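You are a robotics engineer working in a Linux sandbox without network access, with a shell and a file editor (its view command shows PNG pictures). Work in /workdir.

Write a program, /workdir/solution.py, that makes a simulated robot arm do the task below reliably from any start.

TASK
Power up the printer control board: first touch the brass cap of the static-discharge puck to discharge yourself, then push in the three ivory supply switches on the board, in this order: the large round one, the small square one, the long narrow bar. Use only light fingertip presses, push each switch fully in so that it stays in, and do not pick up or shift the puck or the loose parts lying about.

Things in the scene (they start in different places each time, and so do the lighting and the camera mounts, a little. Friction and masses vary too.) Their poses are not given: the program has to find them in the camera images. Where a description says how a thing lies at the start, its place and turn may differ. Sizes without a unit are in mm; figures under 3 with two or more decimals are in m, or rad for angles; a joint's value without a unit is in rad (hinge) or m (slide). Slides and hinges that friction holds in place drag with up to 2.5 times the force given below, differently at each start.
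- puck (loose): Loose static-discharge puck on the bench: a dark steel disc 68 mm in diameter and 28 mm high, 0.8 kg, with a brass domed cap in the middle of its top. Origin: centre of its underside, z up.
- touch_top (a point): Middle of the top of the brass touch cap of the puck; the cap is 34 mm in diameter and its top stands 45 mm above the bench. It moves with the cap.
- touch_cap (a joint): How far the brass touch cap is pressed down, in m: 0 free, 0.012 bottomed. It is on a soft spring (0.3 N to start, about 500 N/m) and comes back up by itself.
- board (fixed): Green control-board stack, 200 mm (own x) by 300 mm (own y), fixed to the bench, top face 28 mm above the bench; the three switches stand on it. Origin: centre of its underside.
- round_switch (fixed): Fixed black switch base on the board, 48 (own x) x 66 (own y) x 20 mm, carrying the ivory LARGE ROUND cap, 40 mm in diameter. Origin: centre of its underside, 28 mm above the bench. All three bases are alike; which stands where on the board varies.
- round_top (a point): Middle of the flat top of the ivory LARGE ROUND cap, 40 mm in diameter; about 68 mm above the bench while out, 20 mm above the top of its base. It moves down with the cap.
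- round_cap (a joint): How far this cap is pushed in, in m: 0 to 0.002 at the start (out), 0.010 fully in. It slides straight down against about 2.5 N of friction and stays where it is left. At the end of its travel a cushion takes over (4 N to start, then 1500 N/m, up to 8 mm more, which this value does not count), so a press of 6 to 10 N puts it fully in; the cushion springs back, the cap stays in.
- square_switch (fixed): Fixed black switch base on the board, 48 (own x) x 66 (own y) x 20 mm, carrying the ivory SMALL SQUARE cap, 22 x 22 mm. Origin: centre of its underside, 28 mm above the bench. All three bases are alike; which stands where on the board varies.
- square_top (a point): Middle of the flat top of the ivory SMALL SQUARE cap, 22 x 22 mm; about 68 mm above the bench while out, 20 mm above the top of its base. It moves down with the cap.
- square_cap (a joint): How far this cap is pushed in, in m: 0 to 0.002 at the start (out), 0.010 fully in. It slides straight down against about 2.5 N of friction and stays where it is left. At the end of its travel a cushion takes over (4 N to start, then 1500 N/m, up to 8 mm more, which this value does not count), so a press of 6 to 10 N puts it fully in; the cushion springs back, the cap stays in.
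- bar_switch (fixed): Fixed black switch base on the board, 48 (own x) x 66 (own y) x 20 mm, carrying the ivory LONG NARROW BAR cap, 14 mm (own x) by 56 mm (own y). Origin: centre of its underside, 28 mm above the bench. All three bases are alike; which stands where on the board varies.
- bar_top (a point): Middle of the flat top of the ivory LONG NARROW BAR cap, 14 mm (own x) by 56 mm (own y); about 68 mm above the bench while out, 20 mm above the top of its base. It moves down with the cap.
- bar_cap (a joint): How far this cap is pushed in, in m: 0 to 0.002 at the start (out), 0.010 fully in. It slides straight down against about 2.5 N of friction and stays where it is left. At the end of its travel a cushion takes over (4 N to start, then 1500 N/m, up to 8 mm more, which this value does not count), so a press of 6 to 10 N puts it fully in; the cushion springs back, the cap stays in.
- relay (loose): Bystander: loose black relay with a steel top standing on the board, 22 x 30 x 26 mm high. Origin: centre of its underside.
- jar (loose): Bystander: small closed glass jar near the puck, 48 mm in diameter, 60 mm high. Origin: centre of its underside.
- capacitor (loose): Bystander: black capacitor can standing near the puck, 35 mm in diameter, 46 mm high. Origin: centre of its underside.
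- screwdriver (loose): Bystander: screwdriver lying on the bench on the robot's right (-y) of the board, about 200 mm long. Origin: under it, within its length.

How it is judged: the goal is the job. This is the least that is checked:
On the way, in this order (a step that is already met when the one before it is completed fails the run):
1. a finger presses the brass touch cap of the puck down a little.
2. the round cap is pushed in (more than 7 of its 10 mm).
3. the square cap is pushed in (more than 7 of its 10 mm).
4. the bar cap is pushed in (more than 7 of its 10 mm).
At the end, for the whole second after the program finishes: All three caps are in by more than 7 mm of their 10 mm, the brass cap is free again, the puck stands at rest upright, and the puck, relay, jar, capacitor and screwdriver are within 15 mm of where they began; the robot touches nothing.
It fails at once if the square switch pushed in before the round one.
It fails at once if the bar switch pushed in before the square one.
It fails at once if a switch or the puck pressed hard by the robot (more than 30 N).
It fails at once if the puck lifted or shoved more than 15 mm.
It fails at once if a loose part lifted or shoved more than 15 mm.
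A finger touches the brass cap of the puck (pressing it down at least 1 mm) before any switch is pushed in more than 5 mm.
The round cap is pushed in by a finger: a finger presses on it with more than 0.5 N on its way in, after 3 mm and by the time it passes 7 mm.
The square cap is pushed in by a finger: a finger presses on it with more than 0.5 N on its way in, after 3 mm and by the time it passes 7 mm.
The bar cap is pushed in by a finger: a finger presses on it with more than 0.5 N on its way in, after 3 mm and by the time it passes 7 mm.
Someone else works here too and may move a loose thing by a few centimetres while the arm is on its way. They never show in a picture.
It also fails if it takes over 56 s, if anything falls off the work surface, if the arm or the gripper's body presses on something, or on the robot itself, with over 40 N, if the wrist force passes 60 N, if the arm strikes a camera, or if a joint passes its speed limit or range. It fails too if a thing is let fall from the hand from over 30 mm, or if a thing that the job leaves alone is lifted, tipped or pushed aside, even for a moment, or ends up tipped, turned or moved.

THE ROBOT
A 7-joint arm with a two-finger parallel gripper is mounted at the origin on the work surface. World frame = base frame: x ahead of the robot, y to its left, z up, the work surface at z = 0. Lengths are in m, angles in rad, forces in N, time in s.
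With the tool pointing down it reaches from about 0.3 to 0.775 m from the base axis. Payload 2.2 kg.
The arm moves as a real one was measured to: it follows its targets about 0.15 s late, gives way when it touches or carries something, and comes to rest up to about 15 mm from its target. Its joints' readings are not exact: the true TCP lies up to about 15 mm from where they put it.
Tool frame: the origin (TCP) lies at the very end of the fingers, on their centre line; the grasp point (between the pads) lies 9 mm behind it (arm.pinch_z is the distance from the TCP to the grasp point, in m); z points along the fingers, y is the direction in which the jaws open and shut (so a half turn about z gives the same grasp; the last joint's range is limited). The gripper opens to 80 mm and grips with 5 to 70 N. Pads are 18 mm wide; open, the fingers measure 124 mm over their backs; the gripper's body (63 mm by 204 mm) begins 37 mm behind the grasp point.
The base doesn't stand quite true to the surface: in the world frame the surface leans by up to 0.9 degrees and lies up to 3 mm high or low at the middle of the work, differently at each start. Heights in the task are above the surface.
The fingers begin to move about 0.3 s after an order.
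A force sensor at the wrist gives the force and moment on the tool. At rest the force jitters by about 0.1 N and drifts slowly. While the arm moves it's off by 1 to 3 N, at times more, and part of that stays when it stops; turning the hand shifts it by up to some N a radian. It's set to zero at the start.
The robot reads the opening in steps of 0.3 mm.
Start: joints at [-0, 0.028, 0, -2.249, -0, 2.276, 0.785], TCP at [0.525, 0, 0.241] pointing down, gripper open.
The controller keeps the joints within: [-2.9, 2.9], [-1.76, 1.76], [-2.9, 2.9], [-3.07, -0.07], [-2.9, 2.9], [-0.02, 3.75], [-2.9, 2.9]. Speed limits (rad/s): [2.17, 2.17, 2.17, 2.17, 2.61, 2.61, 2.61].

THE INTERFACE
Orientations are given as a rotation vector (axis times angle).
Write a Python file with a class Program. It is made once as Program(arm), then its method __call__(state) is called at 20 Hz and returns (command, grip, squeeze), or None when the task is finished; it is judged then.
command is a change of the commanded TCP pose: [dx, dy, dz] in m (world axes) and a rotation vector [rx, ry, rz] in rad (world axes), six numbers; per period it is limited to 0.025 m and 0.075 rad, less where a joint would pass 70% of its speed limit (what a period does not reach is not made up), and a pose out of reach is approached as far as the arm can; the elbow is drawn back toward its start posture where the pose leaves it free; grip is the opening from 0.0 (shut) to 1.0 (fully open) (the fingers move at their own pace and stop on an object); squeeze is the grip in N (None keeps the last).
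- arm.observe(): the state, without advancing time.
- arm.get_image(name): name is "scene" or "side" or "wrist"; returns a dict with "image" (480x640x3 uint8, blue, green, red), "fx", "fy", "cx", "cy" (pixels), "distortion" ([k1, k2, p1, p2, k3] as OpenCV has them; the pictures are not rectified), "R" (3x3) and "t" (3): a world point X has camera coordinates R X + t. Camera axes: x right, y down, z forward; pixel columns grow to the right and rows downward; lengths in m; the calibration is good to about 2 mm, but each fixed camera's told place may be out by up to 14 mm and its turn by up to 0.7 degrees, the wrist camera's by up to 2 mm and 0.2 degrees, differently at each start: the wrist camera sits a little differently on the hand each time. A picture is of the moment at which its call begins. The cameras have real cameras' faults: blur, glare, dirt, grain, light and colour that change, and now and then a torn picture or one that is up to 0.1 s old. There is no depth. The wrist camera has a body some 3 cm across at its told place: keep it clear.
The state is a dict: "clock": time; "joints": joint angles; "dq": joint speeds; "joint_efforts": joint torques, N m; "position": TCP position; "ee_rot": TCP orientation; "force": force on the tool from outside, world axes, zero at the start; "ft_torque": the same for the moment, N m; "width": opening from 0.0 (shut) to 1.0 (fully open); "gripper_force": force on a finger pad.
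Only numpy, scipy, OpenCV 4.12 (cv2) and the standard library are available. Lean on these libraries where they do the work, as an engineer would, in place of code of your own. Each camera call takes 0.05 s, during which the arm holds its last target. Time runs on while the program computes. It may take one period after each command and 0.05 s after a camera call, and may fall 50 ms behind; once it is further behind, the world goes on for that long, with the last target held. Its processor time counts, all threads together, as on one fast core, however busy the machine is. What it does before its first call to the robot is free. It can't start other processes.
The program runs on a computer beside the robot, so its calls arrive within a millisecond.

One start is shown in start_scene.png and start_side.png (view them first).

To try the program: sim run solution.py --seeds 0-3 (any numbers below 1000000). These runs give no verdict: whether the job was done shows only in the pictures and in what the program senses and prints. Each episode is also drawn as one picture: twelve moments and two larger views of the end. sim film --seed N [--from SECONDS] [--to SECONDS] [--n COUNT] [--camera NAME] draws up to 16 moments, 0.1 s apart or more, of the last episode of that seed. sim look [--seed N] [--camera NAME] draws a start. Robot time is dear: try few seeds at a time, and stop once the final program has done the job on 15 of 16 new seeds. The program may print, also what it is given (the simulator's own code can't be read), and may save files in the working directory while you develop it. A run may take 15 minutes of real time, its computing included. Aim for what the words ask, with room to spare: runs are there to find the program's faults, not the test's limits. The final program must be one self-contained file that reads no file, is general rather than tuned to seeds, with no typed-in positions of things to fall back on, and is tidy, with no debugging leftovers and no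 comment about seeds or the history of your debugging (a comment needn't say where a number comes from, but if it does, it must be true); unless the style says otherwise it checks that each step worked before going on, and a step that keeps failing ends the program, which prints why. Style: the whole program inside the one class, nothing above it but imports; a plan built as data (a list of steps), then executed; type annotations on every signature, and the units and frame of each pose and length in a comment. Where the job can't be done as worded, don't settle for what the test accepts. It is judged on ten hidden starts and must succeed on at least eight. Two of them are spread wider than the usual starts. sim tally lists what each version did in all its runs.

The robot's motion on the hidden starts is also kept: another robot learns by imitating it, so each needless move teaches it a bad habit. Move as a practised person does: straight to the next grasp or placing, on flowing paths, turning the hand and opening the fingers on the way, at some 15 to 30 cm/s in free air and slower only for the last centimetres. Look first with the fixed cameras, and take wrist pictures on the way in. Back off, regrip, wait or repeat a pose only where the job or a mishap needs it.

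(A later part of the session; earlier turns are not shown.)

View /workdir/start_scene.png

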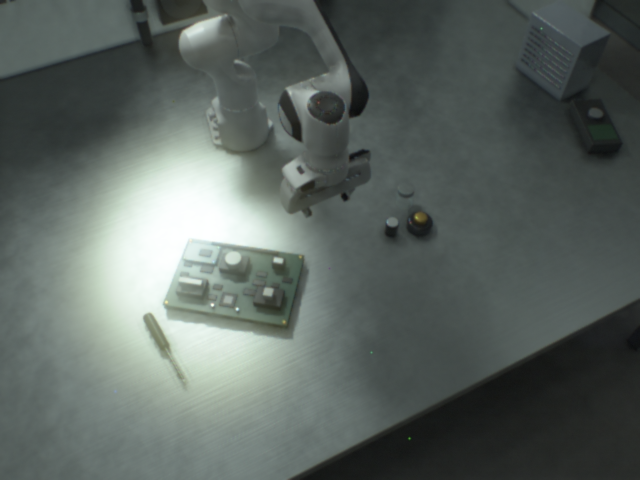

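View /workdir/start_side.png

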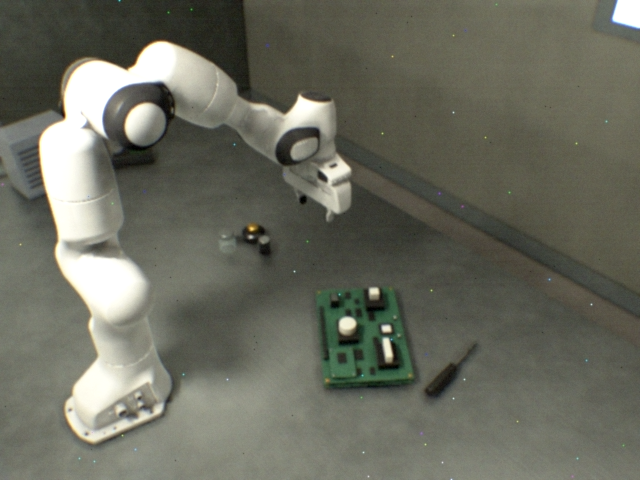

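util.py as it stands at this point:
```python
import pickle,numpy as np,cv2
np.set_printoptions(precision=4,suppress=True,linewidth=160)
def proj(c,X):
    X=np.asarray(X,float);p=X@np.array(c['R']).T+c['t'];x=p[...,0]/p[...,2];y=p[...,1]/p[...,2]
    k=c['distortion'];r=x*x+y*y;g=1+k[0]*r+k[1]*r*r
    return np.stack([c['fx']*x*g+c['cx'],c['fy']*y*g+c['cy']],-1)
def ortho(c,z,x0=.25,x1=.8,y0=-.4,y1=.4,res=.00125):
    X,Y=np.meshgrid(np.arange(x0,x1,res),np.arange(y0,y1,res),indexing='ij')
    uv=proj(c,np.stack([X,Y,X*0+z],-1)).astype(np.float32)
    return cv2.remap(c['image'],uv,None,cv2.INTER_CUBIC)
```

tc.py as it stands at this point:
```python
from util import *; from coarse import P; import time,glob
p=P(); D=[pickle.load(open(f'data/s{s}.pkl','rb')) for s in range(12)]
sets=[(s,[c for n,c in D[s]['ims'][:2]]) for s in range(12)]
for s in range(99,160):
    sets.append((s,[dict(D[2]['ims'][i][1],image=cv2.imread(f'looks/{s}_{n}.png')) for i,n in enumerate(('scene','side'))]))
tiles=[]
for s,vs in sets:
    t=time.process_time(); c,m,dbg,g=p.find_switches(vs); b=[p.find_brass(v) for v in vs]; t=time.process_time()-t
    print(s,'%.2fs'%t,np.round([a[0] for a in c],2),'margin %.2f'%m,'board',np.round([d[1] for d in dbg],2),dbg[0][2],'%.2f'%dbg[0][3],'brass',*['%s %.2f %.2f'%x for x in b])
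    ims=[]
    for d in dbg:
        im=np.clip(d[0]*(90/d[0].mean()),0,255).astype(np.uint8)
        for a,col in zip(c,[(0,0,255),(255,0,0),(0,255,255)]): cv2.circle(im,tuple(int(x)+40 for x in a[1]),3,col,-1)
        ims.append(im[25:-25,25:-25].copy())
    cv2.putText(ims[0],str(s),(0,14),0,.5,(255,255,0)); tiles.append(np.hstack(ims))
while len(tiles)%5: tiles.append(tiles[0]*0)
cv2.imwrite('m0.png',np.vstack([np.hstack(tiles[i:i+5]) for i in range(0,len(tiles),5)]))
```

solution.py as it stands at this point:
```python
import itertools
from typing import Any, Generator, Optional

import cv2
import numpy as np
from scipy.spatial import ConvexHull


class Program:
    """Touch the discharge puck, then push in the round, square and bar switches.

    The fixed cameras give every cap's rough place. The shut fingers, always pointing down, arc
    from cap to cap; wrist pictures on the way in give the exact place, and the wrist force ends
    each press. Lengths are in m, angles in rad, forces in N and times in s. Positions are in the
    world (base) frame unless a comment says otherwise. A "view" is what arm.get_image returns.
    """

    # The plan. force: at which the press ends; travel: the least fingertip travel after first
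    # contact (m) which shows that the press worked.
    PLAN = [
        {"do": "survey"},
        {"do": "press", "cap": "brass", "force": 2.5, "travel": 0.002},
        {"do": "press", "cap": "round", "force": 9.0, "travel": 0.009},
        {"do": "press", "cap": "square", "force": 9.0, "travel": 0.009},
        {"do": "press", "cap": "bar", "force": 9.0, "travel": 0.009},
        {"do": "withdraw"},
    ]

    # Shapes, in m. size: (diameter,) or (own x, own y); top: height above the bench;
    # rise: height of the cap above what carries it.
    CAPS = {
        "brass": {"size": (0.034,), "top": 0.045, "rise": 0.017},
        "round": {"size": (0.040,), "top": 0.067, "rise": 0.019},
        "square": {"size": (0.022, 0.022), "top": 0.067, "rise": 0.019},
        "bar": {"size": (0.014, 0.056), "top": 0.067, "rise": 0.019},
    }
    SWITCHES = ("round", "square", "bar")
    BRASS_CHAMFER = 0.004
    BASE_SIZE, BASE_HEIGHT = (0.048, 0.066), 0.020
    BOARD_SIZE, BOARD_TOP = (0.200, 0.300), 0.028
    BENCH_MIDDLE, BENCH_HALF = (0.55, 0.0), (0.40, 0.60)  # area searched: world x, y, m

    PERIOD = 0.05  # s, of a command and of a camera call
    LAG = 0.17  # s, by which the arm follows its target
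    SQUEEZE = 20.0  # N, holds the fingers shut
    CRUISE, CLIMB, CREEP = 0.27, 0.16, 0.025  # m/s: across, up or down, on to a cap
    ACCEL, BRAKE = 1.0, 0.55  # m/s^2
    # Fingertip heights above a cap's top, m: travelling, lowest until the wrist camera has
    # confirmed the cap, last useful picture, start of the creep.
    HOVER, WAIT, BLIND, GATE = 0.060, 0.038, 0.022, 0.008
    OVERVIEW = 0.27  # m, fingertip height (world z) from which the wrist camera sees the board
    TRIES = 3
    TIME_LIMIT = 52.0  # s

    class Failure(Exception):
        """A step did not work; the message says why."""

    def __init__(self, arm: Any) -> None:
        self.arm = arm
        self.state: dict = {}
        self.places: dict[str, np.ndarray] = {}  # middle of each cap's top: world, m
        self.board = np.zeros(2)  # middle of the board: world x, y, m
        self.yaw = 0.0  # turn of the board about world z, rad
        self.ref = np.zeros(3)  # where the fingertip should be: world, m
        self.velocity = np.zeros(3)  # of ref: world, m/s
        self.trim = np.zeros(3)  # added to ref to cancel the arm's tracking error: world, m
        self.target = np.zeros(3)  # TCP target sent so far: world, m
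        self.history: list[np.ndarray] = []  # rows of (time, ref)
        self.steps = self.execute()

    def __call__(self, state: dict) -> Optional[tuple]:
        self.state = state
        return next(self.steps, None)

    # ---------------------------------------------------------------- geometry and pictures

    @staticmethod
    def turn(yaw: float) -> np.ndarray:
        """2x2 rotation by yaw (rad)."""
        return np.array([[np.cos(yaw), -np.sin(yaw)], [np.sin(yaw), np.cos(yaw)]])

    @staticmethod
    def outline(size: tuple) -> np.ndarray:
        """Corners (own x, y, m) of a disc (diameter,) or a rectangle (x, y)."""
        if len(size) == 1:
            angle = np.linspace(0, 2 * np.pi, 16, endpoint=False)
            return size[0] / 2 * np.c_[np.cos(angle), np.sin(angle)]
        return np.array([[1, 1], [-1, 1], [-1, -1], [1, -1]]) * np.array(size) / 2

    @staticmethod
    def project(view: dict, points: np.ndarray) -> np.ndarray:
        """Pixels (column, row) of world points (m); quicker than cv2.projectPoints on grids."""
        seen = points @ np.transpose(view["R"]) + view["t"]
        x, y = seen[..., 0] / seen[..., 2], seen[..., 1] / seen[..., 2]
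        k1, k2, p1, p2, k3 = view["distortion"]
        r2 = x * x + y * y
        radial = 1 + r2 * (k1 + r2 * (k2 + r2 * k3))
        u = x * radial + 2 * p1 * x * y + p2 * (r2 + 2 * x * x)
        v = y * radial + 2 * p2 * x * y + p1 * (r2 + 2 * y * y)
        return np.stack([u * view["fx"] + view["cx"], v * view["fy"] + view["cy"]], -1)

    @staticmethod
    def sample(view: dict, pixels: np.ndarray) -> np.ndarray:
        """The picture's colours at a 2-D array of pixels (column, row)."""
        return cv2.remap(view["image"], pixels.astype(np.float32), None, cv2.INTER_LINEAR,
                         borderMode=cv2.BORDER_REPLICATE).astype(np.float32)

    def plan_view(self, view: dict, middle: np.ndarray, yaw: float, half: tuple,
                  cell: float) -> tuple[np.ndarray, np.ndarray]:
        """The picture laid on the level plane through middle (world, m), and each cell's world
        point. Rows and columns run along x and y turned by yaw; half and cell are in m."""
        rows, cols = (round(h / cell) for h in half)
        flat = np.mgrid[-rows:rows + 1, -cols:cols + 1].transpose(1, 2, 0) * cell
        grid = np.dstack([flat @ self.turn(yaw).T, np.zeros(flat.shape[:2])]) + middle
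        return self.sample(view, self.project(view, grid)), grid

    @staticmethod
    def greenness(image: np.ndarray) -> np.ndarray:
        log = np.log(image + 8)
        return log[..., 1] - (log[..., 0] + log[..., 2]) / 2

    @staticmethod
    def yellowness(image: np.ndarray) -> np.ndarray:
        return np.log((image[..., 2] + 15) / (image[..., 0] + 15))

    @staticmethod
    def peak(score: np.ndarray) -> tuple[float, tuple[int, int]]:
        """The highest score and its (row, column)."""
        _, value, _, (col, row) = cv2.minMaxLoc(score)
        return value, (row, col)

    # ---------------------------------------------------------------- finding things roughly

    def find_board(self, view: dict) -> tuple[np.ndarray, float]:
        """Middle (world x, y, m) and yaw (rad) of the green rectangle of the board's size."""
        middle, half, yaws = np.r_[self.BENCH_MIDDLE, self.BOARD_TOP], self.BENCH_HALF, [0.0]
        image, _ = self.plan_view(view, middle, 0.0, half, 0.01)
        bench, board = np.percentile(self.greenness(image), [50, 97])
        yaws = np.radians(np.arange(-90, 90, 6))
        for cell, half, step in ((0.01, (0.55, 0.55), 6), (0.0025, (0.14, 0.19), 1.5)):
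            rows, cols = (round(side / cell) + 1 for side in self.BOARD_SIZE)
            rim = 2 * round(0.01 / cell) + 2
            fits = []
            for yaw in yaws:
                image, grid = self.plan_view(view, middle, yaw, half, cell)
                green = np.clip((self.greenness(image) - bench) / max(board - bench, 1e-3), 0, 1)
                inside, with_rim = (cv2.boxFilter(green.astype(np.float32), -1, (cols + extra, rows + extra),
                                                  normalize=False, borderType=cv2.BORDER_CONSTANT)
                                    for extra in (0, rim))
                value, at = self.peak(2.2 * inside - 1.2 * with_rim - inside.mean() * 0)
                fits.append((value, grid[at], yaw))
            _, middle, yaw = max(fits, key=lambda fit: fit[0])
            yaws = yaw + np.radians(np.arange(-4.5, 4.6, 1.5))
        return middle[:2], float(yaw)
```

```bash
cd /workdir; python3 - <<'E'
s=open('solution.py').read()
s=s[:s.index("    def find_board")].replace("from scipy.spatial import ConvexHull\n","")
s+='''    def find_board(self, view: dict) -> tuple[np.ndarray, float]:
        """Middle (world x, y, m) and yaw (rad) of the green rectangle of the board's size."""
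        middle = np.r_[self.BENCH_MIDDLE, self.BOARD_TOP]
        image, _ = self.plan_view(view, middle, 0.0, self.BENCH_HALF, 0.01)
        bench, board = np.percentile(self.greenness(image), [50, 97.5])
        yaw = 0.0
        passes = ((0.01, (0.5, 0.5), np.arange(-90, 90, 6)), (0.0025, (0.14, 0.19), np.arange(-6, 6.1, 1.5)))
        for cell, half, degrees in passes:
            size = np.round(np.array(self.BOARD_SIZE[::-1]) / cell).astype(int) + 1
            fits = []
            for angle in yaw + np.radians(degrees):
                image, grid = self.plan_view(view, middle, angle, half, cell)
                green = np.clip((self.greenness(image) - float(bench)) / float(board - bench + 1e-3), 0, 1)
                inside, with_rim = (cv2.boxFilter(green, -1, tuple(box), normalize=False,
                                                  borderType=cv2.BORDER_CONSTANT) for box in (size, size + 6))
                value, at = self.peak(inside - 2 * (with_rim - inside))
                fits.append((value, grid[at], angle))
            _, middle, yaw = max(fits, key=lambda fit: fit[0])
        return middle[:2], float(yaw)

    def match_switch(self, view: dict, name: str, middle: np.ndarray, yaw: float, half: tuple,
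                     cell: float = 0.002) -> tuple[np.ndarray, np.ndarray]:
        """How like the named switch the picture is, for each place of the cap's top within half
        (m) of middle (world, m): a pale cap on a dark base amid green. Also returns the places."""
        cap, pad = self.CAPS[name], round(0.08 / cell)
        image, grid = self.plan_view(view, middle, yaw, tuple(np.add(half, pad * cell)), cell)
        to_eye = -np.transpose(view["R"]) @ view["t"] - middle
        lean = self.turn(-yaw) @ to_eye[:2] / to_eye[2]

        def paint(size: tuple, depths: tuple) -> np.ndarray:
            """Silhouette of a prism that spans these depths (m) below the cap's top."""
            corners = np.vstack([self.outline(size) + lean * depth for depth in depths])
            corners = np.round((corners[:, ::-1] / cell + pad) * 16).astype(np.int32)
            canvas = np.zeros((2 * pad + 1, 2 * pad + 1), np.float32)
            return cv2.fillConvexPoly(canvas, cv2.convexHull(corners), 1.0, cv2.LINE_8, 4)

        size = tuple(np.subtract(cap["size"], cell))
        top, body = paint(size, (0,)), paint(size, (0, cap["rise"]))
        base = paint(tuple(np.subtract(self.BASE_SIZE, cell)), (cap["rise"], cap["rise"] + self.BASE_HEIGHT))
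        whole = np.maximum(base, body)
        rim = np.ones((7, 7), np.uint8)
        pale = cv2.matchTemplate(np.sqrt(image.mean(2)), cv2.GaussianBlur((top + body) / 2, (0, 0), 1.2),
                                 cv2.TM_CCOEFF_NORMED, mask=np.maximum(base, cv2.dilate(body, rim)))
        green = cv2.matchTemplate(self.greenness(image), cv2.GaussianBlur(1 - whole, (0, 0), 1.2),
                                  cv2.TM_CCOEFF_NORMED, mask=cv2.dilate(whole, rim, iterations=2))
        pale, green = (np.nan_to_num(score, posinf=0, neginf=0).clip(0, 1) for score in (pale, green))
        return np.sqrt(pale * (0.1 + green) / 1.1) * np.sqrt(pale), grid[pad:-pad, pad:-pad]

    def match_brass(self, view: dict, middle: np.ndarray, half: tuple,
                    cell: float = 0.003) -> tuple[np.ndarray, np.ndarray]:
        """How much yellower a disc of the brass cap's size is than all sides of it, for each place
        within half (m) of middle (world, m). Also returns the places."""
        image, grid = self.plan_view(view, middle, 0.0, half, cell)
        radius = self.CAPS["brass"]["size"][0] / 2 / cell
        yellow = cv2.GaussianBlur(cv2.medianBlur(self.yellowness(image), 3), (0, 0), 0.4 * radius)
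        ring = np.zeros((4 * round(radius) + 1,) * 2, np.uint8)
        cv2.circle(ring, (len(ring) // 2,) * 2, round(1.8 * radius), 1)
        return yellow - cv2.dilate(yellow, ring), grid

    def assign_switches(self, scores: dict[str, np.ndarray], cell: float = 0.002) -> tuple[float, list]:
        """The best three separate peaks, one in each switch's score map: mean score, (row, column)s."""
        apart = round(self.BASE_SIZE[0] / cell)
        options = []
        for name in self.SWITCHES:
            score, peaks = scores[name].copy(), []
            for _ in range(4):
                peaks.append(self.peak(score))
                cv2.circle(score, peaks[-1][1][::-1], apart, -1.0, -1)
            options.append(peaks)
        trios = [(float(np.mean([value for value, _ in trio])), [at for _, at in trio])
                 for trio in itertools.product(*options)]
        return max(trios, key=lambda trio: trio[0] * all(
            np.hypot(*np.subtract(a, b)) > apart for a, b in itertools.combinations(trio[1], 2)))

    def locate_switches(self, views: list[dict]) -> float:
        """Set the board's pose and the switches' rough places; returns the match score (0 to 1).
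        The cameras are compared in the board's own frame, where their mounting errors cancel."""
        half = tuple(np.subtract(self.BOARD_SIZE, self.BASE_SIZE) / 2 + 0.008)
        looks = []
        for view in views:
            board, yaw = self.find_board(view)
            if looks:
                yaw += np.pi * round((looks[0]["yaw"] - yaw) / np.pi)
            middle, scores = np.r_[board, self.CAPS["round"]["top"]], {}
            for name in self.SWITCHES:
                score, grid = self.match_switch(view, name, middle, yaw, half)
                scores[name] = cv2.GaussianBlur(cv2.dilate(score, np.ones((5, 5), np.uint8)), (0, 0), 1)
            looks.append({"board": board, "yaw": yaw, "grid": grid, "scores": scores,
                          "quality": self.assign_switches(scores)[0]})
        best = max(looks, key=lambda look: look["quality"])
        looks = [look for look in looks if np.linalg.norm(look["board"] - best["board"]) < 0.10]
        weights = [look["quality"] ** 3 + 1e-6 for look in looks]
        grid, self.board, self.yaw = (np.average([look[key] for look in looks], 0, weights)
                                      for key in ("grid", "board", "yaw"))
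        quality, cells = self.assign_switches(
            {name: np.average([look["scores"][name] for look in looks], 0, weights) for name in self.SWITCHES})
        self.places.update({name: grid[at] for name, at in zip(self.SWITCHES, cells)})
        return quality

    def locate_brass(self, views: list[dict]) -> float:
        """Set the brass cap's rough place; returns the match score. A blob that a second camera
        sees close by counts for more."""
        middle = np.r_[self.BENCH_MIDDLE, self.CAPS["brass"]["top"] - 0.006]
        maps = [self.match_brass(view, middle, self.BENCH_HALF) for view in views]
        scores, grid = [score for score, _ in maps], maps[0][1]
        near = [cv2.dilate(score, np.ones((31, 31), np.uint8)) for score in scores]
        _, (row, col) = max(self.peak(score + 0.8 * (sum(near) - own)) for score, own in zip(scores, near))
        window = np.s_[max(row - 15, 0):row + 16, max(col - 15, 0):col + 16]
        peaks = [self.peak(score[window]) for score in scores]
        spot = np.average([grid[window][at] for _, at in peaks], 0, [max(value, 0.01) ** 2 for value, _ in peaks])
        self.places["brass"] = np.r_[spot[:2], self.CAPS["brass"]["top"]]
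        return max(value for value, _ in peaks)

    # ---------------------------------------------------------------- finding a cap exactly

    def model_edges(self, view: dict, name: str, top: np.ndarray, yaw: float) -> tuple[np.ndarray, ...]:
        """Points on the cap's silhouette, and for a switch on the rim of its base, with the cap's
        top at top (world, m): the points (own frame, m), their outward normals in the picture,
        and which of them belong to the cap."""
        cap = self.CAPS[name]
        rings = [(cap["size"], 0.0), (cap["size"], -cap["rise"])]
        if name == "brass":
            chamfer = self.BRASS_CHAMFER
            rings[:1] = [((cap["size"][0] - 2 * chamfer,), 0.0), (cap["size"], -chamfer)]
        bodies = [rings] if name == "brass" else [rings, [(self.BASE_SIZE, -cap["rise"])]]
        points, normals, on_cap, silhouette = [], [], [], None
        for body in bodies:
            corners = np.vstack([np.insert(self.outline(size), 2, z, axis=1) for size, z in body])
            pixels = self.project(view, self.place(corners, top, yaw)).astype(np.float32)
            hull = cv2.convexHull(pixels, returnPoints=False).ravel()
            for a, b in zip(hull, np.roll(hull, -1)):
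                side = pixels[b] - pixels[a]
                length = np.linalg.norm(side)
                count = round(length / 6)
                for share in (np.arange(count) + 0.5) / max(count, 1):
                    pixel = tuple(map(float, pixels[a] + share * side))
                    if silhouette is None or cv2.pointPolygonTest(silhouette, pixel, True) < -6:
                        points.append(corners[a] + share * (corners[b] - corners[a]))
                        normals.append(np.array([side[1], -side[0]]) / length)
                        on_cap.append(silhouette is None)
            silhouette = pixels[hull]
        return np.reshape(points, (-1, 3)), np.reshape(normals, (-1, 2)), np.array(on_cap, bool)

    def place(self, points: np.ndarray, origin: np.ndarray, yaw: float) -> np.ndarray:
        """World points (m) of points (m) in a frame at origin (world, m) turned by yaw (rad)."""
        return np.c_[points[:, :2] @ self.turn(yaw).T, points[:, 2]] + origin

    def fit_cap(self, view: dict, name: str, guess: np.ndarray) -> tuple[np.ndarray, float]:
        """Pull the model's edges on to those of a wrist picture, starting with the cap's top at
        guess (world, m); its apparent size gives its height. Returns the top's middle (world, m)
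        and the share of the model's edges that the picture bears out."""
        pose = np.r_[guess, self.yaw]  # x, y, z (world, m), yaw (rad)
        prior, slack = pose.copy(), np.array([0.02, 0.02, 0.006, 0.05])
        finger_row = self.project(view, view["tip"])[1] - 18
        height, width = view["image"].shape[:2]
        support = 0.0
        for reach in (12, 8, 5, 4):  # pixels searched on each side of an edge
            points, normals, on_cap = self.model_edges(view, name, pose[:3], pose[3])
            pixels = self.project(view, self.place(points, pose[:3], pose[3]))
            seen = ((pixels > 4) & (pixels < (width - 4, height - 4))).all(1) & (pixels[:, 1] < finger_row)
            if (seen & on_cap).sum() < max(0.7 * on_cap.sum(), 12):
                return guess, 0.0
            points, normals, on_cap, pixels = points[seen], normals[seen], on_cap[seen], pixels[seen]
            offsets = np.arange(-reach - 3, reach + 4)
            strips = self.sample(view, pixels[:, None] + offsets[:, None] * normals[:, None])
            strips = cv2.GaussianBlur(strips, (5, 1), 0.9)
            if name == "brass":
                level = -self.yellowness(strips)
            else:  # outward, a cap's edge gets darker and a base's edge greener
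                level = np.where(on_cap[:, None], -np.log(strips[..., 2] + 10), 3 * self.greenness(strips))
            steps = (level[:, 2:] - level[:, :-2])[:, 1:-1]
            at = np.argmax(steps[:, 1:-1] * (1 - 0.3 * (offsets[3:-3] / reach) ** 2), 1) + 1
            left, step, right = (steps[np.arange(len(at)), at + i] for i in (-1, 0, 1))
            shift = offsets[2:-2][at] + np.clip((right - left) / (2 * (2 * step - left - right) + 1e-6), -0.5, 0.5)
            strength = np.clip(step / 0.12, 0, 1) * np.where(on_cap, 1.0, 0.5)
            slope = np.stack([((self.project(view, self.place(points, moved[:3], moved[3])) - pixels)
                               * normals).sum(1) / 1e-4 for moved in pose + 1e-4 * np.eye(4)], 1)
            change = np.zeros(4)
            for scale in (reach, reach / 3, 1.2, 1.2):  # robust least squares, pixels
                weight = strength / (1 + ((shift - slope @ change) / scale) ** 2)
                change = np.linalg.solve(slope.T * weight @ slope + np.diag(slack ** -2.0),
                                         slope.T * weight @ shift + (prior - pose) / slack ** 2)
            pose += change
            found = (np.abs(shift - slope @ change) < 2.0) & (step > 0.04)
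            support = float(np.mean([found[on_cap == part].mean() for part in np.unique(on_cap)]))
        return pose[:3], support

    def sight(self, view: dict, name: str, near: np.ndarray, reach: float) -> tuple[np.ndarray, float]:
        """Look for a cap in a wrist picture within reach (m) of near (world, m); as fit_cap."""
        if name == "brass":
            score, grid = self.match_brass(view, near - (0, 0, 0.006), (reach + 0.03,) * 2, 0.002)
        else:
            score, grid = self.match_switch(view, name, near, self.yaw, (reach, reach))
        return self.fit_cap(view, name, np.r_[grid[self.peak(score)[1]][:2], near[2]])
'''
s=s.replace("        self.steps = self.execute()","        self.steps = self.execute()")
s+='''
    def execute(self):
        yield
'''
open('solution.py','w').write(s)
E
cat > tc.py <<'E'
from util import *; from solution import Program; import time,glob,sys
D=[pickle.load(open(f'data/s{s}.pkl','rb')) for s in range(12)]
sets=[(s,[c for n,c in D[s]['ims'][:2]]) for s in range(12)]
for s in sorted(int(f[6:].split('_')[0]) for f in glob.glob('looks/*_side.png')):
    sets.append((s,[dict(D[2]['ims'][i][1],image=cv2.imread(f'looks/{s}_{n}.png')) for i,n in enumerate(('scene','side'))]))
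tiles=[]
for s,vs in sets:
    p=Program(None)
    t=time.process_time(); q=p.locate_switches(vs); b=p.locate_brass(vs); t=time.process_time()-t
    own=np.array([p.turn(-p.yaw)@(p.places[k][:2]-p.board) for k in p.SWITCHES])*1000
    slots=np.array([[-55,0],[42,-100],[42,100]])
    dist=np.linalg.norm(own[:,None]-slots,axis=2)
    solo=[Program(None).locate_switches([v]) for v in vs]
    sb=[Program(None).locate_brass([v]) for v in vs]
    print(s,'%.2fs q %.2f'%(t,q),np.round(solo,2),dist.argmin(1),dist.min(1).round(),'brass %.2f'%b,np.round(sb,2),p.places['brass'][:2].round(2),'BAD' if dist.min(1).max()>25 else '')
E
python3 tc.py
cat > tf.py <<'E'
from util import *; from solution import Program; import time
for n in (89708452,73625748,96767371):
    log,ims,T,yaw=pickle.load(open(f'data/probe_{n}.pkl','rb'))
    p=Program(None); p.yaw=yaw
    for tag,xy,z in T:
        print(n,tag,xy)
        for t,s,c in [i for i in ims if i[0]==tag][3:]:
            c['tip']=s['position']; t=time.process_time()
            r,sup=p.sight(c,tag,np.r_[xy,p.CAPS[tag]['top']],.04); t=time.process_time()-t
            print('   tip',((s['position']-np.r_[xy,0])*1000).round(),'fit',((r-np.r_[xy,0])*1000).round(1),'%.2f %.0fms'%(sup,t*1000), ['%.2f'%p.sight(c,k,np.r_[xy,.067],.04)[1] for k in p.CAPS if k!=tag])
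E
python3 tf.py
```

```text
0 0.23s q 0.70 [0.73 0.69] [0 1 2] [21. 17. 13.] brass 0.49 [0.41 0.49] [0.47 0.27] 
1 0.24s q 0.54 [0.65 0.58] [1 2 0] [ 6.  4. 18.] brass 0.55 [0.55 0.48] [0.58 0.28] 
2 0.18s q 0.73 [0.82 0.71] [0 2 1] [11.  2.  9.] brass 0.55 [0.55 0.27] [0.41 0.3 ] 
3 0.19s q 0.76 [0.83 0.43] [2 0 1] [ 4. 20. 10.] brass 0.54 [0.54 0.18] [0.5  0.26] 
4 0.18s q 0.66 [0.79 0.63] [1 2 0] [ 6.  2. 17.] brass 0.54 [0.54 0.35] [0.45 0.22] 
5 0.17s q 0.46 [0.58 0.56] [0 1 2] [26. 16. 19.] brass 0.53 [0.53 0.37] [0.43 0.31] BAD
6 0.17s q 0.56 [0.64 0.69] [0 2 1] [23. 12. 19.] brass 0.48 [0.48 0.45] [0.52 0.4 ] 
7 0.17s q 0.69 [0.86 0.54] [2 0 1] [10. 14. 13.] brass 0.44 [0.44 0.44] [0.47 0.35] 
8 0.17s q 0.65 [0.77 0.67] [0 2 1] [ 7. 10. 12.] brass 0.53 [0.53 0.53] [0.42 0.2 ] 
9 0.17s q 0.60 [0.75 0.64] [1 0 2] [13.  2. 12.] brass 0.50 [0.5  0.45] [0.48 0.3 ] 
10 0.17s q 0.64 [0.7  0.76] [0 2 1] [26.  9.  7.] brass 0.52 [0.52 0.45] [0.5  0.33] BAD
11 0.18s q 0.66 [0.81 0.76] [2 1 0] [ 6. 17. 22.] brass 0.54 [0.54 0.45] [0.34 0.26] 
99 0.17s q 0.54 [0.53 0.74] [0 2 1] [16. 15. 30.] brass 0.49 [0.49 0.4 ] [0.55 0.25] BAD
100 0.19s q 0.45 [0.54 0.62] [0 1 2] [27. 24. 31.] brass 0.49 [0.49 0.33] [0.66 0.24] BAD
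101 0.18s q 0.57 [0.8  0.72] [2 0 1] [12. 29. 14.] brass 0.55 [0.55 0.49] [0.39 0.29] BAD
102 0.18s q 0.64 [0.89 0.68] [0 2 1] [23.  9.  6.] brass 0.56 [0.56 0.38] [0.51 0.16] 
103 0.18s q 0.57 [0.71 0.6 ] [1 0 2] [ 9. 17.  6.] brass 0.51 [0.51 0.49] [0.49 0.28] 
104 0.19s q 0.55 [0.84 0.75] [0 2 1] [19.  7. 12.] brass 0.56 [0.56 0.39] [0.53 0.25] 
105 0.17s q 0.72 [0.85 0.55] [2 1 0] [11.  3. 15.] brass 0.52 [0.52 0.43] [0.59 0.35] 
106 0.18s q 0.65 [0.77 0.57] [0 2 1] [13. 13. 14.] brass 0.59 [0.59 0.55] [0.6 0.2] 
107 0.18s q 0.52 [0.7  0.66] [1 0 2] [ 0. 16. 12.] brass 0.56 [0.56 0.48] [0.54 0.23] 
108 0.18s q 0.70 [0.87 0.61] [1 0 2] [ 4. 15.  4.] brass 0.53 [0.53 0.44] [0.39 0.38] 
109 0.20s q 0.60 [0.81 0.69] [1 0 2] [ 8. 22. 14.] brass 0.58 [0.58 0.54] [0.49 0.22] 
110 0.17s q 0.64 [0.85 0.63] [0 2 1] [ 5.  8. 13.] brass 0.53 [0.51 0.53] [0.51 0.3 ] 
111 0.18s q 0.55 [0.78 0.68] [2 0 1] [11. 11.  3.] brass 0.57 [0.57 0.43] [0.62 0.19] 
112 0.19s q 0.71 [0.83 0.52] [0 2 1] [15. 12. 10.] brass 0.64 [0.5  0.64] [0.48 0.34] 
113 0.19s q 0.62 [0.73 0.58] [2 1 0] [11. 16.  7.] brass 0.50 [0.5  0.48] [0.44 0.23] 
114 0.21s q 0.74 [0.87 0.66] [0 1 2] [21. 11.  6.] brass 0.38 [0.38 0.31] [0.53 0.23] 
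115 0.22s q 0.66 [0.84 0.61] [2 0 1] [12. 11. 10.] brass 0.55 [0.55 0.41] [0.62 0.37] 
116 0.19s q 0.42 [0.66 0.6 ] [2 0 1] [13. 12. 10.] brass 0.54 [0.54 0.26] [0.51 0.32] 
117 0.20s q 0.61 [0.83 0.61] [1 0 2] [ 4.  9. 13.] brass 0.55 [0.53 0.55] [0.46 0.25] 
118 0.20s q 0.55 [0.75 0.61] [2 1 0] [11.  4. 18.] brass 0.48 [0.17 0.48] [0.58 0.3 ] 
119 0.19s q 0.72 [0.82 0.66] [1 0 2] [ 8. 19.  6.] brass 0.44 [0.45 0.44] [0.38 0.37] 
120 0.17s q 0.50 [0.77 0.7 ] [0 2 1] [22.  6.  4.] brass 0.52 [0.52 0.44] [0.47 0.41] 
121 0.18s q 0.78 [0.84 0.39] [2 0 1] [11. 13.  8.] brass 0.50 [0.5  0.41] [0.56 0.4 ] 
122 0.23s q 0.86 [0.9  0.37] [2 0 1] [13. 26. 11.] brass 0.58 [0.47 0.58] [0.37 0.35] BAD
123 0.23s q 0.91 [0.91 0.1 ] [1 2 0] [12. 13. 18.] brass 0.46 [0.42 0.46] [0.44 0.26] 
124 0.22s q 0.70 [0.87 0.66] [2 1 0] [15. 13. 13.] brass 0.53 [0.53 0.5 ] [0.35 0.3 ] 
125 0.20s q 0.68 [0.81 0.74] [2 0 1] [ 4. 14. 13.] brass 0.61 [0.47 0.61] [0.39 0.24] 
126 0.17s q 0.76 [0.86 0.71] [0 1 2] [14.  6.  8.] brass 0.52 [0.52 0.49] [0.56 0.39] 
127 0.23s q 0.77 [0.85 0.61] [0 2 1] [15. 15.  8.] brass 0.76 [0.53 0.76] [0.45 0.32] 
128 0.23s q 0.53 [0.73 0.7 ] [1 2 0] [ 6. 14. 15.] brass 0.44 [0.3  0.44] [0.65 0.29] 
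129 0.23s q 0.54 [0.74 0.7 ] [1 2 0] [16.  7. 23.] brass 0.56 [0.56 0.46] [0.5 0.3] 
130 0.23s q 0.78 [0.87 0.7 ] [0 1 2] [18.  9.  9.] brass 0.61 [0.5  0.61] [0.54 0.17] 
131 0.17s q 0.66 [0.78 0.77] [1 0 2] [21. 21. 10.] brass 0.53 [0.53 0.47] [0.31 0.32] 
132 0.18s q 0.65 [0.87 0.62] [0 2 1] [23. 11. 14.] brass 0.49 [0.49 0.56] [0.54 0.44] 
133 0.18s q 0.54 [0.74 0.68] [0 1 2] [20.  5.  7.] brass 0.52 [0.32 0.52] [0.55 0.33] 
134 0.21s q 0.48 [0.81 0.79] [1 2 0] [12.  7. 11.] brass 0.55 [0.55 0.44] [0.47 0.19] 
135 0.19s q 0.69 [0.78 0.7 ] [2 1 0] [12.  6. 19.] brass 0.61 [0.56 0.61] [0.58 0.13] 
136 0.18s q 0.51 [0.64 0.6 ] [0 1 2] [16. 16.  8.] brass 0.54 [0.54 0.46] [0.52 0.24] 
137 0.20s q 0.64 [0.85 0.64] [2 0 1] [15.  9.  6.] brass 0.62 [0.46 0.62] [0.47 0.2 ] 
138 0.21s q 0.67 [0.75 0.5 ] [0 1 2] [11. 16.  7.] brass 0.43 [0.43 0.16] [0.56 0.29] 
139 0.20s q 0.63 [0.79 0.65] [2 1 0] [ 8. 16. 28.] brass 0.57 [0.57 0.53] [0.46 0.33] BAD
140 0.25s q 0.75 [0.84 0.64] [1 0 2] [ 6. 16. 11.] brass 0.55 [0.55 0.41] [0.49 0.47] 
141 0.25s q 0.72 [0.8  0.69] [2 0 1] [12. 18. 11.] brass 0.66 [0.52 0.66] [0.56 0.23] 
142 0.19s q 0.76 [0.8  0.72] [1 0 2] [16. 13.  6.] brass 0.82 [0.38 0.82] [0.52 0.1 ] 
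143 0.18s q 0.75 [0.86 0.62] [2 1 0] [ 4. 14. 14.] brass 0.41 [0.41 0.4 ] [0.63 0.36] 
144 0.18s q 0.55 [0.79 0.68] [2 0 1] [11. 14. 10.] brass 0.60 [0.48 0.6 ] [0.5  0.16] 
145 0.18s q 0.50 [0.51 0.69] [0 2 1] [29. 20. 38.] brass 0.53 [0.53 0.5 ] [0.41 0.18] BAD
146 0.17s q 0.74 [0.74 0.  ] [2 1 0] [12.  8.  9.] brass 0.45 [0.32 0.45] [0.43 0.22] 
147 0.31s q 0.69 [0.89 0.73] [2 1 0] [15. 12. 14.] brass 0.55 [0.55 0.36] [0.51 0.26] 
148 0.16s q 0.67 [0.88 0.6 ] [2 1 0] [12. 14. 12.] brass 0.62 [0.62 0.39] [0.51 0.3 ] 
149 0.17s q 0.71 [0.85 0.63] [1 2 0] [ 2. 14. 17.] brass 0.59 [0.53 0.59] [0.37 0.24] 
150 0.17s q 0.60 [0.72 0.62] [2 0 1] [14. 13. 13.] brass 0.51 [0.51 0.38] [0.61 0.22] 
151 0.16s q 0.58 [0.81 0.68] [0 2 1] [9. 2. 6.] brass 0.57 [0.57 0.5 ] [0.62 0.18] 
152 0.18s q 0.78 [0.88 0.57] [2 0 1] [ 8. 13. 10.] brass 0.55 [0.55 0.53] [0.66 0.24] 
153 0.18s q 0.57 [0.7  0.79] [2 0 1] [ 4. 32. 12.] brass 0.54 [0.54 0.37] [0.39 0.3 ] BAD
154 0.17s q 0.68 [0.86 0.71] [2 1 0] [12. 16. 23.] brass 0.46 [0.46 0.35] [0.65 0.23] 
155 0.18s q 0.77 [0.86 0.66] [0 1 2] [15. 10.  9.] brass 0.56 [0.56 0.56] [0.6  0.28] 
156 0.20s q 0.66 [0.81 0.76] [0 2 1] [13. 10. 10.] brass 0.51 [0.46 0.51] [0.44 0.25] 
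157 0.17s q 0.74 [0.79 0.74] [1 0 2] [12. 20.  3.] brass 0.52 [0.44 0.52] [0.38 0.39] 
158 0.17s q 0.64 [0.77 0.53] [1 2 0] [12.  6. 12.] brass 0.50 [0.5  0.45] [0.47 0.32] 
159 0.19s q 0.62 [0.82 0.68] [0 2 1] [ 9.  8. 17.] brass 0.55 [0.55 0.52] [0.52 0.24] 
89708452 brass [0.472 0.285]
   tip [  15. -114.  188.] fit [ 23.2 -17.6  43.3] 0.97 22ms ['0.09', '0.03', '0.09']
   tip [ -3. -41. 165.] fit [ 24.  -20.4  44.5] 0.85 7ms ['0.19', '0.16', '0.08']
   tip [ -8.  -2. 151.] fit [ 28.2 -22.3  65.3] 0.95 7ms ['0.19', '0.23', '0.12']
   tip [ -4.  -2. 149.] fit [ 27.9 -22.3  64.2] 0.89 8ms ['0.16', '0.24', '0.10']
   tip [ -4.  -2. 144.] fit [ 27.1 -22.3  61.8] 0.82 7ms ['0.16', '0.24', '0.06']
   tip [ -4.  -2. 120.] fit [ 27.9 -21.8  62.7] 0.90 8ms ['0.17', '0.21', '0.03']
   tip [-5. -2. 96.] fit [ 27.7 -21.3  61.4] 0.92 6ms ['0.17', '0.20', '0.09']
   tip [-5. -2. 84.] fit [ 27.5 -21.1  60.6] 0.98 8ms ['0.16', '0.18', '0.12']
   tip [-4. -2. 85.] fit [ 27.5 -21.   60.7] 0.98 7ms ['0.16', '0.16', '0.11']
89708452 round [ 0.4665 -0.0048]
   tip [  9. 116. 137.] fit [18.3 -3.5 76.3] 0.78 17ms ['0.18', '0.37', '0.34']
   tip [  5.  37. 144.] fit [18.4 -4.3 74.8] 0.85 17ms ['0.00', '0.45', '0.31']
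   tip [  2.  -2. 147.] fit [18.2 -4.5 73. ] 0.92 17ms ['0.06', '0.42', '0.40']
   tip [  2.  -2. 147.] fit [18.2 -4.6 73.1] 0.93 16ms ['0.04', '0.41', '0.38']
   tip [ -1.  -1. 144.] fit [18.2 -4.6 73. ] 0.93 17ms ['0.10', '0.39', '0.36']
   tip [ -3.  -1. 128.] fit [18.4 -4.3 73.4] 0.90 17ms ['0.04', '0.40', '0.46']
   tip [ -3.  -1. 108.] fit [18.6 -4.  73.7] 0.93 18ms ['0.06', '0.36', '0.39']
   tip [-3. -1. 98.] fit [18.5 -3.9 73.5] 0.90 20ms ['0.07', '0.46', '0.41']
   tip [-3. -1. 98.] fit [18.4 -3.9 73.4] 0.93 17ms ['0.10', '0.49', '0.40']
89708452 square [ 0.5244 -0.1308]
   tip [-25.  49. 145.] fit [20.4 -5.2 72.4] 0.81 15ms ['0.08', '0.34', '0.44']
   tip [-10.  16. 149.] fit [19.8 -4.8 73.1] 0.91 21ms ['0.03', '0.27', '0.43']
   tip [ -2.  -1. 150.] fit [19.6 -4.7 72.5] 0.86 23ms ['0.00', '0.33', '0.58']
   tip [ -0.  -2. 149.] fit [19.7 -4.8 72.6] 0.89 16ms ['0.00', '0.35', '0.57']
   tip [ -2.  -1. 144.] fit [19.7 -4.8 72.7] 0.82 17ms ['0.00', '0.27', '0.60']
   tip [ -7.   0. 127.] fit [19.9 -4.7 73. ] 0.93 15ms ['0.00', '0.27', '0.60']
   tip [ -7.   0. 108.] fit [20.2 -4.5 73.5] 0.97 19ms ['0.00', '0.31', '0.36']
   tip [-5. -0. 98.] fit [20.2 -4.4 73.2] 0.94 20ms ['0.00', '0.30', '0.29']
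   tip [-4. -0. 98.] fit [20.1 -4.4 73.1] 0.93 17ms ['0.00', '0.31', '0.28']
89708452 bar [0.5807 0.0422]
   tip [-22. -65. 142.] fit [19.7 -3.4 73.8] 0.70 16ms ['0.08', '0.20', '0.27']
   tip [-10. -21. 149.] fit [19.6 -4.5 75.8] 0.86 17ms ['0.00', '0.19', '0.41']
   tip [ -2.   1. 150.] fit [19.2 -4.6 75.2] 0.84 16ms ['0.00', '0.28', '0.43']
   tip [ -0.   2. 149.] fit [19.2 -4.5 75.1] 0.90 21ms ['0.00', '0.26', '0.44']
   tip [ -2.   2. 144.] fit [19.1 -4.5 75.1] 0.90 21ms ['0.00', '0.28', '0.44']
   tip [ -7.   1. 126.] fit [19.2 -4.4 75.2] 0.92 22ms ['0.00', '0.32', '0.45']
   tip [ -7.   1. 107.] fit [19.3 -4.  75.4] 0.90 21ms ['0.02', '0.23', '0.32']
   tip [-6.  1. 98.] fit [19.3 -3.9 75.5] 0.87 26ms ['0.06', '0.19', '0.40']
   tip [-4.  1. 98.] fit [19.4 -3.8 75.6] 0.85 20ms ['0.03', '0.19', '0.35']
73625748 brass [0.586 0.291]
   tip [ -36. -120.  189.] fit [-3.4  4.6 39.2] 0.89 8ms ['0.17', '0.13', '0.19']
   tip [-20. -42. 166.] fit [-2.5  0.4 44.9] 0.85 5ms ['0.09', '0.22', '0.18']
   tip [ -7.   1. 149.] fit [-3.7 -0.2 44.6] 0.91 5ms ['0.05', '0.00', '0.06']
   tip [  0.   1. 147.] fit [-3.5  0.1 45.9] 0.94 5ms ['0.11', '0.02', '0.03']
   tip [ -1.   0. 142.] fit [-3.  -0.1 46.7] 0.92 5ms ['0.15', '0.05', '0.00']
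   tip [ -6.  -3. 119.] fit [-3.8  0.3 46.1] 1.00 6ms ['0.26', '0.22', '0.00']
   tip [-7. -3. 95.] fit [-4.1  0.9 46.6] 0.96 7ms ['0.18', '0.19', '0.23']
   tip [-6. -3. 84.] fit [-4.6  1.3 46.4] 0.94 6ms ['0.28', '0.18', '0.20']
   tip [-4. -2. 85.] fit [-4.7  1.3 46.3] 0.96 6ms ['0.23', '0.18', '0.20']
73625748 round [ 0.6646 -0.142 ]
   tip [-26. 227. 138.] fit [-3.4 30.1 67. ] 0.00 10ms ['0.00', '0.00', '0.00']
   tip [-12. 145. 147.] fit [14.1  1.4 67. ] 0.00 12ms ['0.00', '0.45', '0.00']
   tip [ -4.  66. 151.] fit [18.1 14.8 72.6] 0.72 23ms ['0.00', '0.40', '0.37']
   tip [ -4.  -8. 150.] fit [19.7 15.7 73.3] 0.72 23ms ['0.00', '0.41', '0.31']
   tip [ -2.  -1. 142.] fit [19.  15.3 71.9] 0.71 23ms ['0.00', '0.37', '0.32']
   tip [ -6.   1. 125.] fit [18.9 15.7 71.4] 0.66 24ms ['0.00', '0.38', '0.31']
   tip [ -7.   0. 107.] fit [18.9 16.1 71.4] 0.68 22ms ['0.00', '0.27', '0.34']
   tip [-6. -0. 97.] fit [ 8.5 20.5 55.7] 0.42 25ms ['0.00', '0.30', '0.15']
   tip [-5. -0. 98.] fit [ 7.5 20.8 54.3] 0.45 25ms ['0.00', '0.26', '0.11']
73625748 square [0.6201 0.0509]
   tip [ 25. -72. 138.] fit [-12.7 -17.4  73.8] 0.30 19ms ['0.00', '0.00', '0.40']
   tip [ 11. -23. 143.] fit [15.9 19.  67.9] 0.69 21ms ['0.35', '0.22', '0.42']
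   tip [  3.   2. 147.] fit [15.4 18.5 66.3] 0.88 22ms ['0.29', '0.23', '0.47']
   tip [  3.   2. 147.] fit [15.2 18.7 65.3] 0.84 20ms ['0.33', '0.25', '0.45']
   tip [ -0.   2. 142.] fit [15.2 18.8 64.9] 0.80 14ms ['0.32', '0.28', '0.50']
   tip [ -3.   1. 126.] fit [15.7 19.1 67. ] 0.85 21ms ['0.21', '0.26', '0.39']
   tip [ -3.   1. 106.] fit [16.2 19.4 69.3] 0.69 21ms ['0.15', '0.25', '0.35']
   tip [-3.  1. 97.] fit [ 9.7 18.2 69.1] 0.37 17ms ['0.19', '0.26', '0.10']
   tip [-2.  1. 97.] fit [ 9.8 18.2 69.3] 0.37 15ms ['0.16', '0.26', '0.16']
73625748 bar [ 0.5654 -0.0766]
   tip [ 29.  48. 137.] fit [18.2 16.6 72.7] 0.90 15ms ['0.12', '0.54', '0.28']
   tip [ 14.  15. 143.] fit [17.2 15.9 68.9] 0.78 15ms ['0.00', '0.42', '0.46']
   tip [  5.  -1. 146.] fit [16.4 17.1 65.9] 0.91 15ms ['0.00', '0.38', '0.46']
   tip [  3.  -2. 147.] fit [16.3 17.2 65.5] 0.96 15ms ['0.00', '0.36', '0.53']
   tip [ -0.  -1. 143.] fit [16.5 17.  66. ] 0.92 14ms ['0.00', '0.33', '0.56']
   tip [ -3.  -1. 127.] fit [16.8 17.3 66.7] 0.89 15ms ['0.00', '0.30', '0.46']
   tip [ -3.  -1. 107.] fit [16.9 17.5 67.2] 0.88 16ms ['0.00', '0.21', '0.42']
   tip [-3. -1. 98.] fit [12.5 24.4 68.2] 0.27 15ms ['0.06', '0.25', '0.42']
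   tip [-3. -1. 98.] fit [12.5 24.8 68.1] 0.26 15ms ['0.05', '0.29', '0.46']
96767371 brass [0.409 0.294]
   tip [  44. -119.  186.] fit [  4.3 -15.6  42.1] 0.74 5ms ['0.19', '0.29', '0.12']
   tip [  9. -44. 166.] fit [  7.7 -20.   50.8] 0.71 5ms ['0.11', '0.31', '0.11']
   tip [ -7.  -4. 152.] fit [  7.9 -20.8  52.3] 0.71 5ms ['0.07', '0.27', '0.10']
   tip [ -3.  -4. 150.] fit [  7.5 -20.4  51.7] 0.71 5ms ['0.09', '0.24', '0.07']
   tip [ -4.  -3. 145.] fit [  7.7 -20.5  52.3] 0.69 5ms ['0.09', '0.29', '0.07']
   tip [ -3.  -3. 121.] fit [  6.1 -20.2  49.1] 0.75 5ms ['0.00', '0.00', '0.00']
   tip [-4. -4. 97.] fit [  5.  -19.6  47.9] 0.81 5ms ['0.00', '0.00', '0.00']
   tip [-4. -3. 85.] fit [  7.5 -19.5  51.6] 0.76 6ms ['0.00', '0.00', '0.00']
   tip [-3. -3. 85.] fit [  8.3 -19.6  52.6] 0.78 5ms ['0.00', '0.00', '0.00']
96767371 round [ 0.5352 -0.1267]
   tip [-46. 216. 140.] fit [ 5.1 39.9 67. ] 0.00 9ms ['0.00', '0.00', '0.00']
   tip [-19. 135. 151.] fit [-16.5 -27.   67. ] 0.00 10ms ['0.03', '0.00', '0.00']
   tip [ -3.  55. 152.] fit [-13.8 -18.7  72.7] 0.84 16ms ['0.10', '0.41', '0.35']
   tip [ -2. -12. 150.] fit [-13.9 -19.1  70.5] 0.90 15ms ['0.14', '0.53', '0.33']
   tip [ -1.  -1. 144.] fit [-14.1 -19.6  70.6] 0.88 15ms ['0.00', '0.54', '0.43']
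   tip [ -6.  -1. 127.] fit [-13.9 -19.5  70.6] 0.92 15ms ['0.28', '0.52', '0.42']
   tip [ -6.  -1. 108.] fit [-13.8 -19.3  70.6] 0.95 18ms ['0.47', '0.48', '0.38']
   tip [-5. -1. 98.] fit [-16.6 -18.7  67. ] 0.00 10ms ['0.00', '0.49', '0.54']
   tip [-4. -1. 99.] fit [-16.6 -18.7  67. ] 0.00 9ms ['0.00', '0.50', '0.00']
96767371 square [ 0.6439 -0.0548]
   tip [-45. -27. 145.] fit [-11.6 -20.4  71.7] 0.89 15ms ['0.29', '0.43', '0.53']
   tip [-18.  -9. 149.] fit [-12.  -20.1  71.7] 0.92 14ms ['0.31', '0.42', '0.43']
   tip [ -1.  -1. 150.] fit [-12.5 -20.2  71.2] 0.89 17ms ['0.28', '0.49', '0.42']
   tip [  1.  -1. 149.] fit [-12.8 -20.1  70.7] 0.93 14ms ['0.33', '0.48', '0.36']
   tip [ -1.  -0. 144.] fit [-12.6 -20.1  71.1] 0.89 16ms ['0.25', '0.48', '0.32']
   tip [ -6.  -0. 126.] fit [-12.9 -20.   70.4] 0.90 16ms ['0.28', '0.27', '0.28']
   tip [ -6.  -1. 107.] fit [-12.5 -19.6  71.3] 0.87 17ms ['0.00', '0.00', '0.32']
   tip [-5. -1. 98.] fit [-19.  -20.2  67. ] 0.00 10ms ['0.00', '0.00', '0.00']
   tip [-4. -1. 99.] fit [-21.  -19.8  67. ] 0.00 9ms ['0.00', '0.00', '0.00']
96767371 bar [ 0.6027 -0.2445]
   tip [ 24.  69. 138.] fit [-14.7 -20.   72. ] 0.82 16ms ['0.03', '0.00', '0.28']
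   tip [  9.  20. 143.] fit [-14.3 -20.   71.2] 0.79 16ms ['0.19', '0.33', '0.37']
   tip [  2.  -4. 146.] fit [-14.1 -20.2  70.8] 0.87 16ms ['0.00', '0.38', '0.33']
   tip [  3.  -4. 147.] fit [-14.1 -20.3  70.9] 0.87 15ms ['0.00', '0.37', '0.40']
   tip [  2.  -3. 144.] fit [-14.2 -20.3  70.8] 0.92 20ms ['0.03', '0.27', '0.31']
   tip [ -3.  -1. 126.] fit [-14.1 -20.3  70.9] 0.87 16ms ['0.00', '0.29', '0.28']
   tip [ -4.  -0. 107.] fit [-14.1 -20.   70.8] 0.90 20ms ['0.04', '0.29', '0.38']
   tip [-4. -0. 98.] fit [-19.  -20.2  67. ] 0.00 9ms ['0.02', '0.00', '0.00']
   tip [-4. -0. 98.] fit [-19.  -20.2  67. ] 0.00 10ms ['0.04', '0.00', '0.00']
```

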